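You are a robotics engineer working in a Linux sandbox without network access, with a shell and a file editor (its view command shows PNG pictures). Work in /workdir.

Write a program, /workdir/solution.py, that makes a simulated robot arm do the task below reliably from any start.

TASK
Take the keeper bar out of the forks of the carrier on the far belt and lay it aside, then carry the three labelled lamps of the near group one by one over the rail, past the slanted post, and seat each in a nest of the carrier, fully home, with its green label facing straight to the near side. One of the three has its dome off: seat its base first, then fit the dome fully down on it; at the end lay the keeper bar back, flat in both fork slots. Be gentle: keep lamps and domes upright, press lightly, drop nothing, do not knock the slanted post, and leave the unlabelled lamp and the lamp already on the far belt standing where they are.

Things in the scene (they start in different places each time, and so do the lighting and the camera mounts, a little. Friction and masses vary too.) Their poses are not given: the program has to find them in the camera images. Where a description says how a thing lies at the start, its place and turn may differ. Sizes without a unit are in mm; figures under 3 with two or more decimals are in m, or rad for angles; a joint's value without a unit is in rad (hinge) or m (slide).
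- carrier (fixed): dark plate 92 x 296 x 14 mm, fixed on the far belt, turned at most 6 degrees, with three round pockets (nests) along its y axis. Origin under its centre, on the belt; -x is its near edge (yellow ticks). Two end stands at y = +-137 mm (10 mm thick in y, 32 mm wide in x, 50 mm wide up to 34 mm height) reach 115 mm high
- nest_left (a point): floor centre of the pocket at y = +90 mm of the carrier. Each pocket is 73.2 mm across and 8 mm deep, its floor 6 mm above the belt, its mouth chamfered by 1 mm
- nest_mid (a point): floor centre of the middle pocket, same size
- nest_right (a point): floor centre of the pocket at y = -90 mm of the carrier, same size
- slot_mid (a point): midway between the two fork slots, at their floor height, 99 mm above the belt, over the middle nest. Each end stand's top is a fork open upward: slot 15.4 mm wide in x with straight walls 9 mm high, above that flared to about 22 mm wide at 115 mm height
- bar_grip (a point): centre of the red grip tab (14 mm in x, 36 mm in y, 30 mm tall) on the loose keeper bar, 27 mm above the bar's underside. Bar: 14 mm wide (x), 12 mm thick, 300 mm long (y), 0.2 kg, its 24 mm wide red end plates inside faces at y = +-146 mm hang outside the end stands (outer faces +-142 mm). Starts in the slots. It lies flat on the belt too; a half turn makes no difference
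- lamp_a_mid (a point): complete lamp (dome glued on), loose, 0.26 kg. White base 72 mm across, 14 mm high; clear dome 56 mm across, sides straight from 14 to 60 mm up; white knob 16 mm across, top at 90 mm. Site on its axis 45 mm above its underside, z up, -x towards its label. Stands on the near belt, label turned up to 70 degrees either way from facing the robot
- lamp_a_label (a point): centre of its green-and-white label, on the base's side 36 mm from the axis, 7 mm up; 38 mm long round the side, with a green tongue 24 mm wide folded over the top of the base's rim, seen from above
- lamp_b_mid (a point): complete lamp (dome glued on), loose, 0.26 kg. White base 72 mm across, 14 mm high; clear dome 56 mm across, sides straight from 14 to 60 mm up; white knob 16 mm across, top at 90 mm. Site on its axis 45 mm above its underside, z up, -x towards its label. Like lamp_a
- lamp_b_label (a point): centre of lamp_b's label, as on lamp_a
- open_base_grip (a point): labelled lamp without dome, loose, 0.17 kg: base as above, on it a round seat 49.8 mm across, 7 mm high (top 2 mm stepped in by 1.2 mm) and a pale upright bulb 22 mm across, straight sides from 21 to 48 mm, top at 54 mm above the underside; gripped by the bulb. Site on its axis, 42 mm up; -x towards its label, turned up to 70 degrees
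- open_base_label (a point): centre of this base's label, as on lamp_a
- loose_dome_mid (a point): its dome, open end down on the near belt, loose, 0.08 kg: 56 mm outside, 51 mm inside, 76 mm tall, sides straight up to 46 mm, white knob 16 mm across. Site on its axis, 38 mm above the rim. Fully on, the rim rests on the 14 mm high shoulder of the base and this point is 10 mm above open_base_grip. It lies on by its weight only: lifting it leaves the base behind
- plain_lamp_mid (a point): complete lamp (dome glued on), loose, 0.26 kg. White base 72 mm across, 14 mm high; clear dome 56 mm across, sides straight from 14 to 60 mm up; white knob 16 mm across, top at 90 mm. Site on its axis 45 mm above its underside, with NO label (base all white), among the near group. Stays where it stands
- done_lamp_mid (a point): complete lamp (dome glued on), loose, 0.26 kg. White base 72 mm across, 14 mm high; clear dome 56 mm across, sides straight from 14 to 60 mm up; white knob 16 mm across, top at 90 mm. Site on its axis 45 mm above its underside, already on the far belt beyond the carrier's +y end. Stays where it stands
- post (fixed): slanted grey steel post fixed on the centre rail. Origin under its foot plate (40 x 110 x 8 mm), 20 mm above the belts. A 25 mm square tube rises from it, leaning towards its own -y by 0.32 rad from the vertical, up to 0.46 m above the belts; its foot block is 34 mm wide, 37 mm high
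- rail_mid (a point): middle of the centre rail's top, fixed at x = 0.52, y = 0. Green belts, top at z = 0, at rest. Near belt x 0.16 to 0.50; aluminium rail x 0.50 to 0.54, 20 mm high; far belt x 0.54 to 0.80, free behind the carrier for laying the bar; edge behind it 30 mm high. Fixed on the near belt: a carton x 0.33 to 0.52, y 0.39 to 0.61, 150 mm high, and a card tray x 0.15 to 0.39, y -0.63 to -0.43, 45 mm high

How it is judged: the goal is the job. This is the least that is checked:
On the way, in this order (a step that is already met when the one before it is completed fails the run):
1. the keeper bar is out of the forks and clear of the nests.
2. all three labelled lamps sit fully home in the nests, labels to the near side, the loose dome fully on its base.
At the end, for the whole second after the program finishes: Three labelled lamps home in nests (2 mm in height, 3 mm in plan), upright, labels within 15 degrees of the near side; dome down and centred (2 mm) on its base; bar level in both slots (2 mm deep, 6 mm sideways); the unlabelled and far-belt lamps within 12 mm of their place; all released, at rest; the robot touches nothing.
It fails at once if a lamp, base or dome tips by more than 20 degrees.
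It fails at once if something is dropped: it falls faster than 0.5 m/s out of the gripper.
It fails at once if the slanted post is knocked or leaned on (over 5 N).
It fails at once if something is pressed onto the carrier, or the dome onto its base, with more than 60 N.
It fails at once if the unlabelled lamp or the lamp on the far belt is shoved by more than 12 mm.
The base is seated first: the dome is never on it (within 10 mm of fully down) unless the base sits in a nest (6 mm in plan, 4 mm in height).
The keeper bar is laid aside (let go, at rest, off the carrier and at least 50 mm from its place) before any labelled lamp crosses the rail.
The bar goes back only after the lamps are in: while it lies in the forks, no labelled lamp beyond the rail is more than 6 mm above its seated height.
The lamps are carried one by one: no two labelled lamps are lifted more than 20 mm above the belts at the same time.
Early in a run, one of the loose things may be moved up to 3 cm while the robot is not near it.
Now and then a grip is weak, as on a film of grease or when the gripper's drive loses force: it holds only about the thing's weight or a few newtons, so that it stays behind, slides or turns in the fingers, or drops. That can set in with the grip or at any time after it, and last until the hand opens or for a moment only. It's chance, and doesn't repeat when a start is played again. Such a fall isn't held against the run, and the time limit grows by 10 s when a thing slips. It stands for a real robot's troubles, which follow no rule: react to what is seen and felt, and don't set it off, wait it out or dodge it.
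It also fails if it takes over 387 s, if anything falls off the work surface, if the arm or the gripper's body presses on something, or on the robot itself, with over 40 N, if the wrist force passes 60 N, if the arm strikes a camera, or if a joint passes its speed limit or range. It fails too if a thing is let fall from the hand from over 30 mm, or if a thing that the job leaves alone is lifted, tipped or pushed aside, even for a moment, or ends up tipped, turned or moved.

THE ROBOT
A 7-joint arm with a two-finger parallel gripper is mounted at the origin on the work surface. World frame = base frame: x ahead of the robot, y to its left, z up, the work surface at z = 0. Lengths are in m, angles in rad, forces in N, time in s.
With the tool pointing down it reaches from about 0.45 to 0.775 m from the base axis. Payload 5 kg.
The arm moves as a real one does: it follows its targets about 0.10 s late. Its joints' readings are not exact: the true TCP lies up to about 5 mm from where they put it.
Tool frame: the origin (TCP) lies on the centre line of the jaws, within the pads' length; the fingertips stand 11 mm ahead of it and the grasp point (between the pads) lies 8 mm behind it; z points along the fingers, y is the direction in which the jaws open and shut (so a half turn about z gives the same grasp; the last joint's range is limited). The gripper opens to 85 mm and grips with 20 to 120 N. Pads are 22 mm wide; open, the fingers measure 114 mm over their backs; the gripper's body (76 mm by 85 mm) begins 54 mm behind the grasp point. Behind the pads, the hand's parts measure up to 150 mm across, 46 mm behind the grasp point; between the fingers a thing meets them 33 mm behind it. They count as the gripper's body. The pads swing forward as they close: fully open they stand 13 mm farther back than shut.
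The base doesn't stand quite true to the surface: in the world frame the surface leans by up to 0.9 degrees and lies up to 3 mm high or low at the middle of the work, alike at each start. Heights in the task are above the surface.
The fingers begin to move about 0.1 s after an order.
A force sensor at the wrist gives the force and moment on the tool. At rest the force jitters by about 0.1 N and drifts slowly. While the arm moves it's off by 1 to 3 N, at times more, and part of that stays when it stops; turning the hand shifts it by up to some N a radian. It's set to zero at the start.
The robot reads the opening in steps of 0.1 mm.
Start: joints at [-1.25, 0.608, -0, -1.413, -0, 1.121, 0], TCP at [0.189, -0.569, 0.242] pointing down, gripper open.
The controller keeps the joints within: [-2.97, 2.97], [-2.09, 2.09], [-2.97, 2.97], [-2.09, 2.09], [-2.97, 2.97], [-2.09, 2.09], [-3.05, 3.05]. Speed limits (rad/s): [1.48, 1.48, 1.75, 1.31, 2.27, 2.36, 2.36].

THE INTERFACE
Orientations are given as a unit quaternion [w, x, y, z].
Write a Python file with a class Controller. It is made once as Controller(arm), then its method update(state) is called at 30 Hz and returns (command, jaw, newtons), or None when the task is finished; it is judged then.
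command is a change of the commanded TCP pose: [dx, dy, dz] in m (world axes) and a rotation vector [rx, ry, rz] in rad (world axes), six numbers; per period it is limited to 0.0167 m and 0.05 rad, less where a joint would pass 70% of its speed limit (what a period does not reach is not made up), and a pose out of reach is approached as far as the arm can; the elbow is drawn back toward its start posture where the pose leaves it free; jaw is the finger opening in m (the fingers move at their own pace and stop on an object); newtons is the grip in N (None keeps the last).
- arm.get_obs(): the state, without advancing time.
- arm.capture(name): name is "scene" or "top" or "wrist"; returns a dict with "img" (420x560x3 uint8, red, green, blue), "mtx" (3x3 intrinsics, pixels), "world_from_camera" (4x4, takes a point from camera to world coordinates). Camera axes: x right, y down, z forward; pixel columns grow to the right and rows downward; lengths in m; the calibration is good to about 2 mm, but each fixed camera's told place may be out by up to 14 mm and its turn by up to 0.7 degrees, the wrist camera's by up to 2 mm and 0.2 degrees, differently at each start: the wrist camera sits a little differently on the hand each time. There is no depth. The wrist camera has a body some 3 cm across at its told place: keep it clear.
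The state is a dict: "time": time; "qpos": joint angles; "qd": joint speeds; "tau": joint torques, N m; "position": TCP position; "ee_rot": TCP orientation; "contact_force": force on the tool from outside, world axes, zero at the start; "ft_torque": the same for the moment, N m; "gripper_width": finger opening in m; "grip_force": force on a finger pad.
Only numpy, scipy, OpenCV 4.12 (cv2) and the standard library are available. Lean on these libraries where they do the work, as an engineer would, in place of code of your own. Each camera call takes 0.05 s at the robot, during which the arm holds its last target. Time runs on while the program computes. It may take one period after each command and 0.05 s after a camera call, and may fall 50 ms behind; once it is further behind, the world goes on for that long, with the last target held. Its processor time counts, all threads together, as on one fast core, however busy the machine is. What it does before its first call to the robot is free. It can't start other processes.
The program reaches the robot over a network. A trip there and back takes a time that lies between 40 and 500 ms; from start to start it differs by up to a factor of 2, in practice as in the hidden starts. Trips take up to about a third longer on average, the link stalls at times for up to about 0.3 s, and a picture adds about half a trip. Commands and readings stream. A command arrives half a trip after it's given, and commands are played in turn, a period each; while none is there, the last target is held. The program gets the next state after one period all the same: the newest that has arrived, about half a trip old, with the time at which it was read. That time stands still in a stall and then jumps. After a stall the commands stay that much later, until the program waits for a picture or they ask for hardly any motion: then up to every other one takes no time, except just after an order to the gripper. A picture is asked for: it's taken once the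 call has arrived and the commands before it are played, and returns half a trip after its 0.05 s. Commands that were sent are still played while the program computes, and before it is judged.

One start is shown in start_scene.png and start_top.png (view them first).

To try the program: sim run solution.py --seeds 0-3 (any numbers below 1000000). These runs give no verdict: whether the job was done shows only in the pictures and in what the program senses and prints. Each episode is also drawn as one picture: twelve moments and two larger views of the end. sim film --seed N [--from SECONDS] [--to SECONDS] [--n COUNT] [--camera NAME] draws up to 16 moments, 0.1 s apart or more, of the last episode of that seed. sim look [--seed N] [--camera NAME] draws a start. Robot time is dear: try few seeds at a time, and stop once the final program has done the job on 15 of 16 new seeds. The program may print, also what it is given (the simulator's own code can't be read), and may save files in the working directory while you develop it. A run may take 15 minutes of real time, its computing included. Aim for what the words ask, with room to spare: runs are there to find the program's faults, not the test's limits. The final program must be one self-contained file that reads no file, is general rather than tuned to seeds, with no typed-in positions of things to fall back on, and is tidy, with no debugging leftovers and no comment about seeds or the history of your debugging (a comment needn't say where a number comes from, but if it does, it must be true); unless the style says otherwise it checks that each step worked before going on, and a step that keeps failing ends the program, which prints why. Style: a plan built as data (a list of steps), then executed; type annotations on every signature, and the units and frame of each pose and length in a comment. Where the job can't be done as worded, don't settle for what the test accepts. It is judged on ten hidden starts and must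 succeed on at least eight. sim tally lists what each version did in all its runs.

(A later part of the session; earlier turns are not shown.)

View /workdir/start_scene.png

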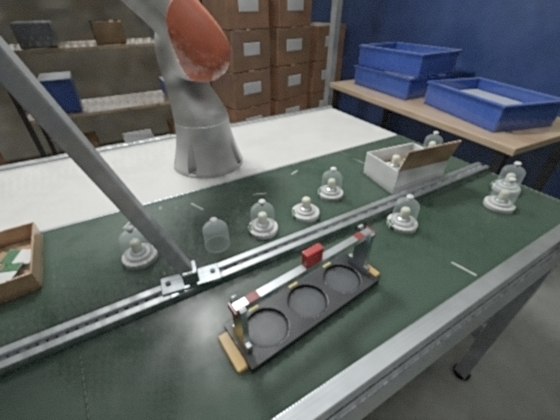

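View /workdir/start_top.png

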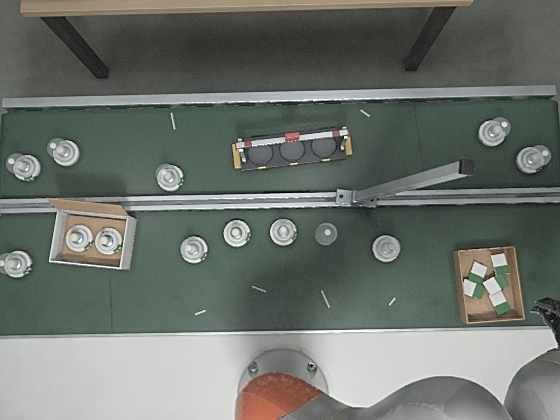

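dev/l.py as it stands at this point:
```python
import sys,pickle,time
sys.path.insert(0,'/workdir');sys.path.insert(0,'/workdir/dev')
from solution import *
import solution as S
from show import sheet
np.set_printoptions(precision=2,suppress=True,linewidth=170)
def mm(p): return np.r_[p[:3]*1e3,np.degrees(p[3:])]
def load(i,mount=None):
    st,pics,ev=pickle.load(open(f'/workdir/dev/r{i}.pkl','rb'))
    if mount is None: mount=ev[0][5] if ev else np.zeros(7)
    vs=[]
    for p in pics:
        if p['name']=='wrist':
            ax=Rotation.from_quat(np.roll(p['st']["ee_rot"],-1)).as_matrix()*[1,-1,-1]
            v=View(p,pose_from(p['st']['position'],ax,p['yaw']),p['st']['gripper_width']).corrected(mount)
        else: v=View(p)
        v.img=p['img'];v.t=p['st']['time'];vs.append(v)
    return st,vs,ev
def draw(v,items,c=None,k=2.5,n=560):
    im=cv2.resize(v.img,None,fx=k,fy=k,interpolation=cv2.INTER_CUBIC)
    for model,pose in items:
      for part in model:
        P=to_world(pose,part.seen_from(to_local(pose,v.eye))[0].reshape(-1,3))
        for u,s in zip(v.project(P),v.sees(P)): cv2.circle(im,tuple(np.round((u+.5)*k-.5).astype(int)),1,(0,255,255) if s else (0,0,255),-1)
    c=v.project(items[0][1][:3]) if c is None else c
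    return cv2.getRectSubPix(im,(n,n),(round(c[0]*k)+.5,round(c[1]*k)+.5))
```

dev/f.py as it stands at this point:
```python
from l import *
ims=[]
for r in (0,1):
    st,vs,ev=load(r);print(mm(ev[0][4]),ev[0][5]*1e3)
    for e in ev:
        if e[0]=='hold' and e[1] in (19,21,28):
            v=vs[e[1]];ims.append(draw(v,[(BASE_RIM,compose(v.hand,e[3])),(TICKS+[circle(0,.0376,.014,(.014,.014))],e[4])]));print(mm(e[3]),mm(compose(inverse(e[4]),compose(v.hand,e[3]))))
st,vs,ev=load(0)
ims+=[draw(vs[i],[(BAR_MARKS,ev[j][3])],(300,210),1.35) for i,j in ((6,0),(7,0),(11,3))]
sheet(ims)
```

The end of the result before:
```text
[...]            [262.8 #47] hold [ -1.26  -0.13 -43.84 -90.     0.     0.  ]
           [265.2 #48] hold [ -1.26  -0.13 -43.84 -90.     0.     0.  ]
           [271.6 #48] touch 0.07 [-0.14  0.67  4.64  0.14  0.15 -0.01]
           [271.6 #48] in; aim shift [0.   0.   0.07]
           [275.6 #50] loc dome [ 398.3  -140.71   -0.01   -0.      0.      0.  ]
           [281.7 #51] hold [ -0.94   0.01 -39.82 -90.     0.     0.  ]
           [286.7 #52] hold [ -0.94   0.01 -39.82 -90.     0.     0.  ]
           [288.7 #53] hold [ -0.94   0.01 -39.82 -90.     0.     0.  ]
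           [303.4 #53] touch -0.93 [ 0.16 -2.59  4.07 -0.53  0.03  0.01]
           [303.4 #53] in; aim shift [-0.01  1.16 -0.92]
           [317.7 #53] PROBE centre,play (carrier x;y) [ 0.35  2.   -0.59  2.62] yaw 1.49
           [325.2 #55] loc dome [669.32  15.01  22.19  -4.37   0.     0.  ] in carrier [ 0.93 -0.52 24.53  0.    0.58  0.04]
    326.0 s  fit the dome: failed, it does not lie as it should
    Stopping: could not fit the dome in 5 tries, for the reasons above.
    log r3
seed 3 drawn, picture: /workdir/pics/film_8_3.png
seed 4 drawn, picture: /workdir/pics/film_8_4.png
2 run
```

View /workdir/pics/film_8_3.png

```bash
cd /workdir; cat > dev/f.py <<'E'
from l import *
ims=[]
for r,(a,b,c) in ((2,(28,30,32)),(3,(27,29,31))):
    st,vs,ev=load(r);print(mm(ev[0][4]),ev[0][5]*1e3)
    W=np.array([e[1] for e in ev if e[0]=='wr']);h=np.array([e[2] for e in ev if e[0]=='wr'])
    print(np.c_[W[:,:3],h*1e3-((W[:,4]*W[:,0]-W[:,3]*W[:,1])/(W[:,0]**2+W[:,1]**2))*1e3][:18])
    for e in ev:
        if e[0]=='hold' and e[1] in (22,a,b):
            v=vs[e[1]];ims.append(draw(v,[(BASE_RIM if e[1]==22 else DOME.model,compose(v.hand,e[3]))],(320,280),2,420))
        if e[0]=='loc' and e[1]==c:
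            for i in (c-1,c): ims.append(draw(vs[i],[(DOME.model,e[3])],None,2,420))
        if e[0]=='loc' and e[1]==a-1: ims.append(draw(vs[a-2],[(DOME.model,e[3])],None,3,420))
sheet(ims,c=4)
E
python3 dev/f.py
```

View /workdir/m.png

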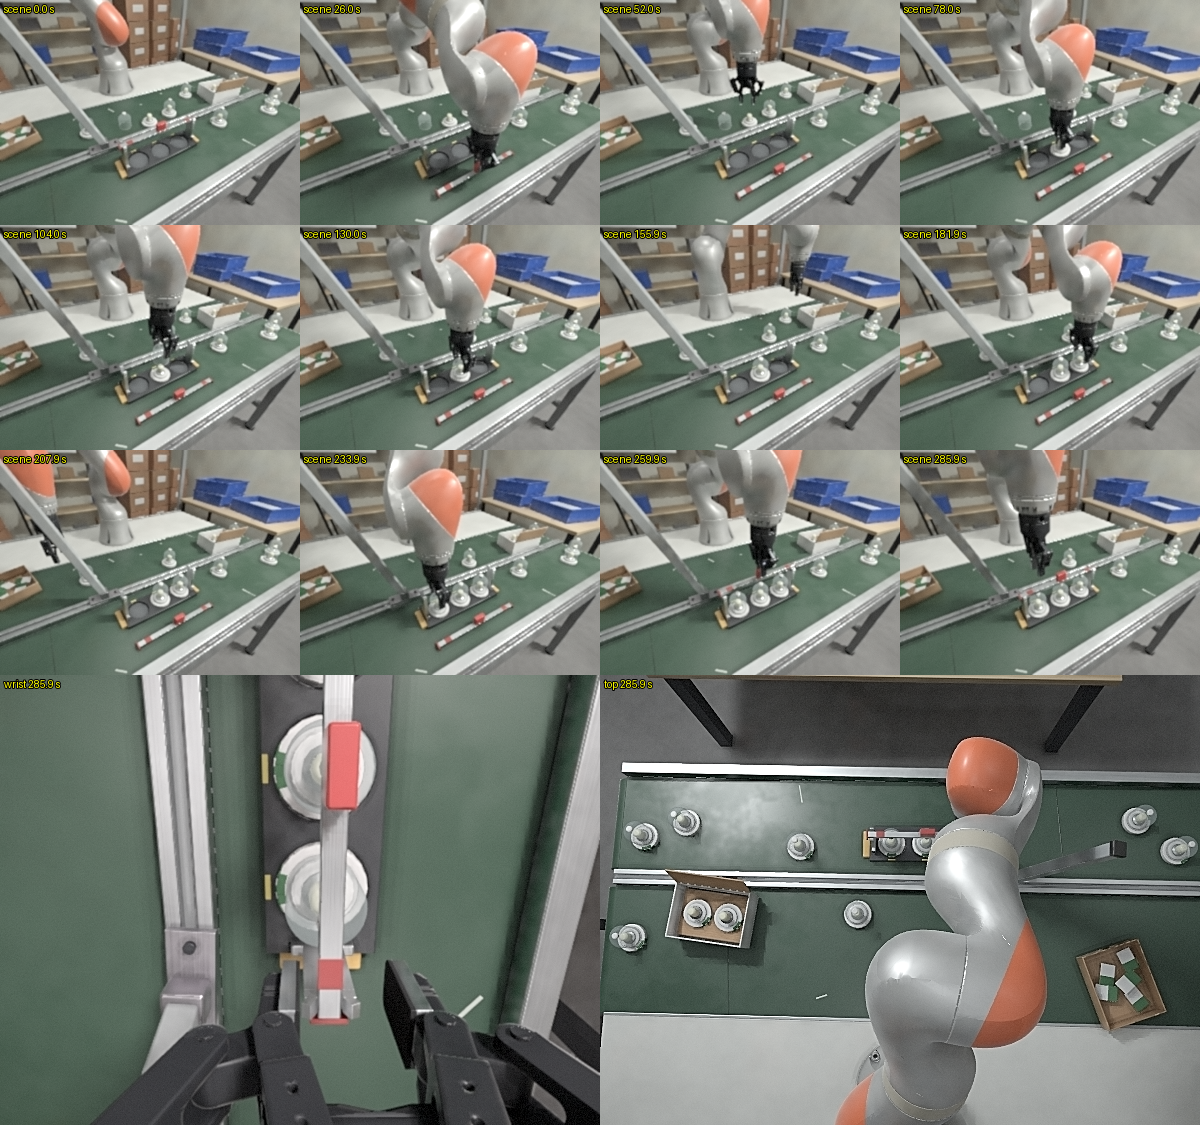

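```text
[625.32 -35.99   0.55   1.47  -0.44   0.  ] [ 0.12  0.51 -1.4   0.35  0.54 -0.97  0.78]
[[ -1.59  -0.38   0.26 183.23]
 [  1.54  -0.37  -0.05 190.51]
 [  0.3   -1.59   0.14 189.62]
 [  0.08   1.68   0.59 172.66]
 [ -1.52  -0.08   0.19 137.65]
 [  1.59  -0.3    0.25 188.69]
 [  0.47  -1.17   0.79 169.07]
 [  0.14   0.66   0.41 175.37]
 [ -1.61  -0.26   0.3  206.43]
 [  1.57  -0.38  -0.15 195.01]
 [  0.85  -1.57   0.71 168.98]
 [  0.59   1.52   0.56 192.51]
 [ -1.5   -0.13   0.15 225.6 ]
 [  1.68  -0.01  -0.23 198.09]
 [  0.75  -1.48   0.53 244.83]
 [  0.42   1.52   0.42 230.12]
 [ -1.54   0.04   0.72 203.14]
 [  1.67   0.07  -0.4  181.63]]
[668.43  15.35  -2.35  -4.37  -0.58   0.  ] [ 0.27  0.07 -0.53  0.72 -1.43 -2.38 -0.35]
[[ -1.53   0.37   0.32 219.85]
 [  1.54   0.1   -0.21 201.84]
 [ -0.17  -1.56   0.27 180.49]
 [  0.63   1.59   0.34 172.05]
 [ -1.61  -0.37  -0.34 182.29]
 [  1.54  -0.37  -0.09 126.91]
 [  0.67  -1.64  -0.18 177.88]
 [  0.71   1.39  -0.18 166.88]
 [ -1.64   0.07   0.03 175.04]
 [  1.57  -0.32  -0.3  176.18]
 [  0.77  -1.58  -0.38 156.95]
 [ -0.3    1.33  -0.62 216.14]
 [ -1.57  -0.22   0.   190.4 ]
 [  1.64  -0.68  -0.33 184.26]
 [  0.66  -1.59  -0.5  177.85]
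 [ -0.47   1.61  -0.34 148.06]]
```

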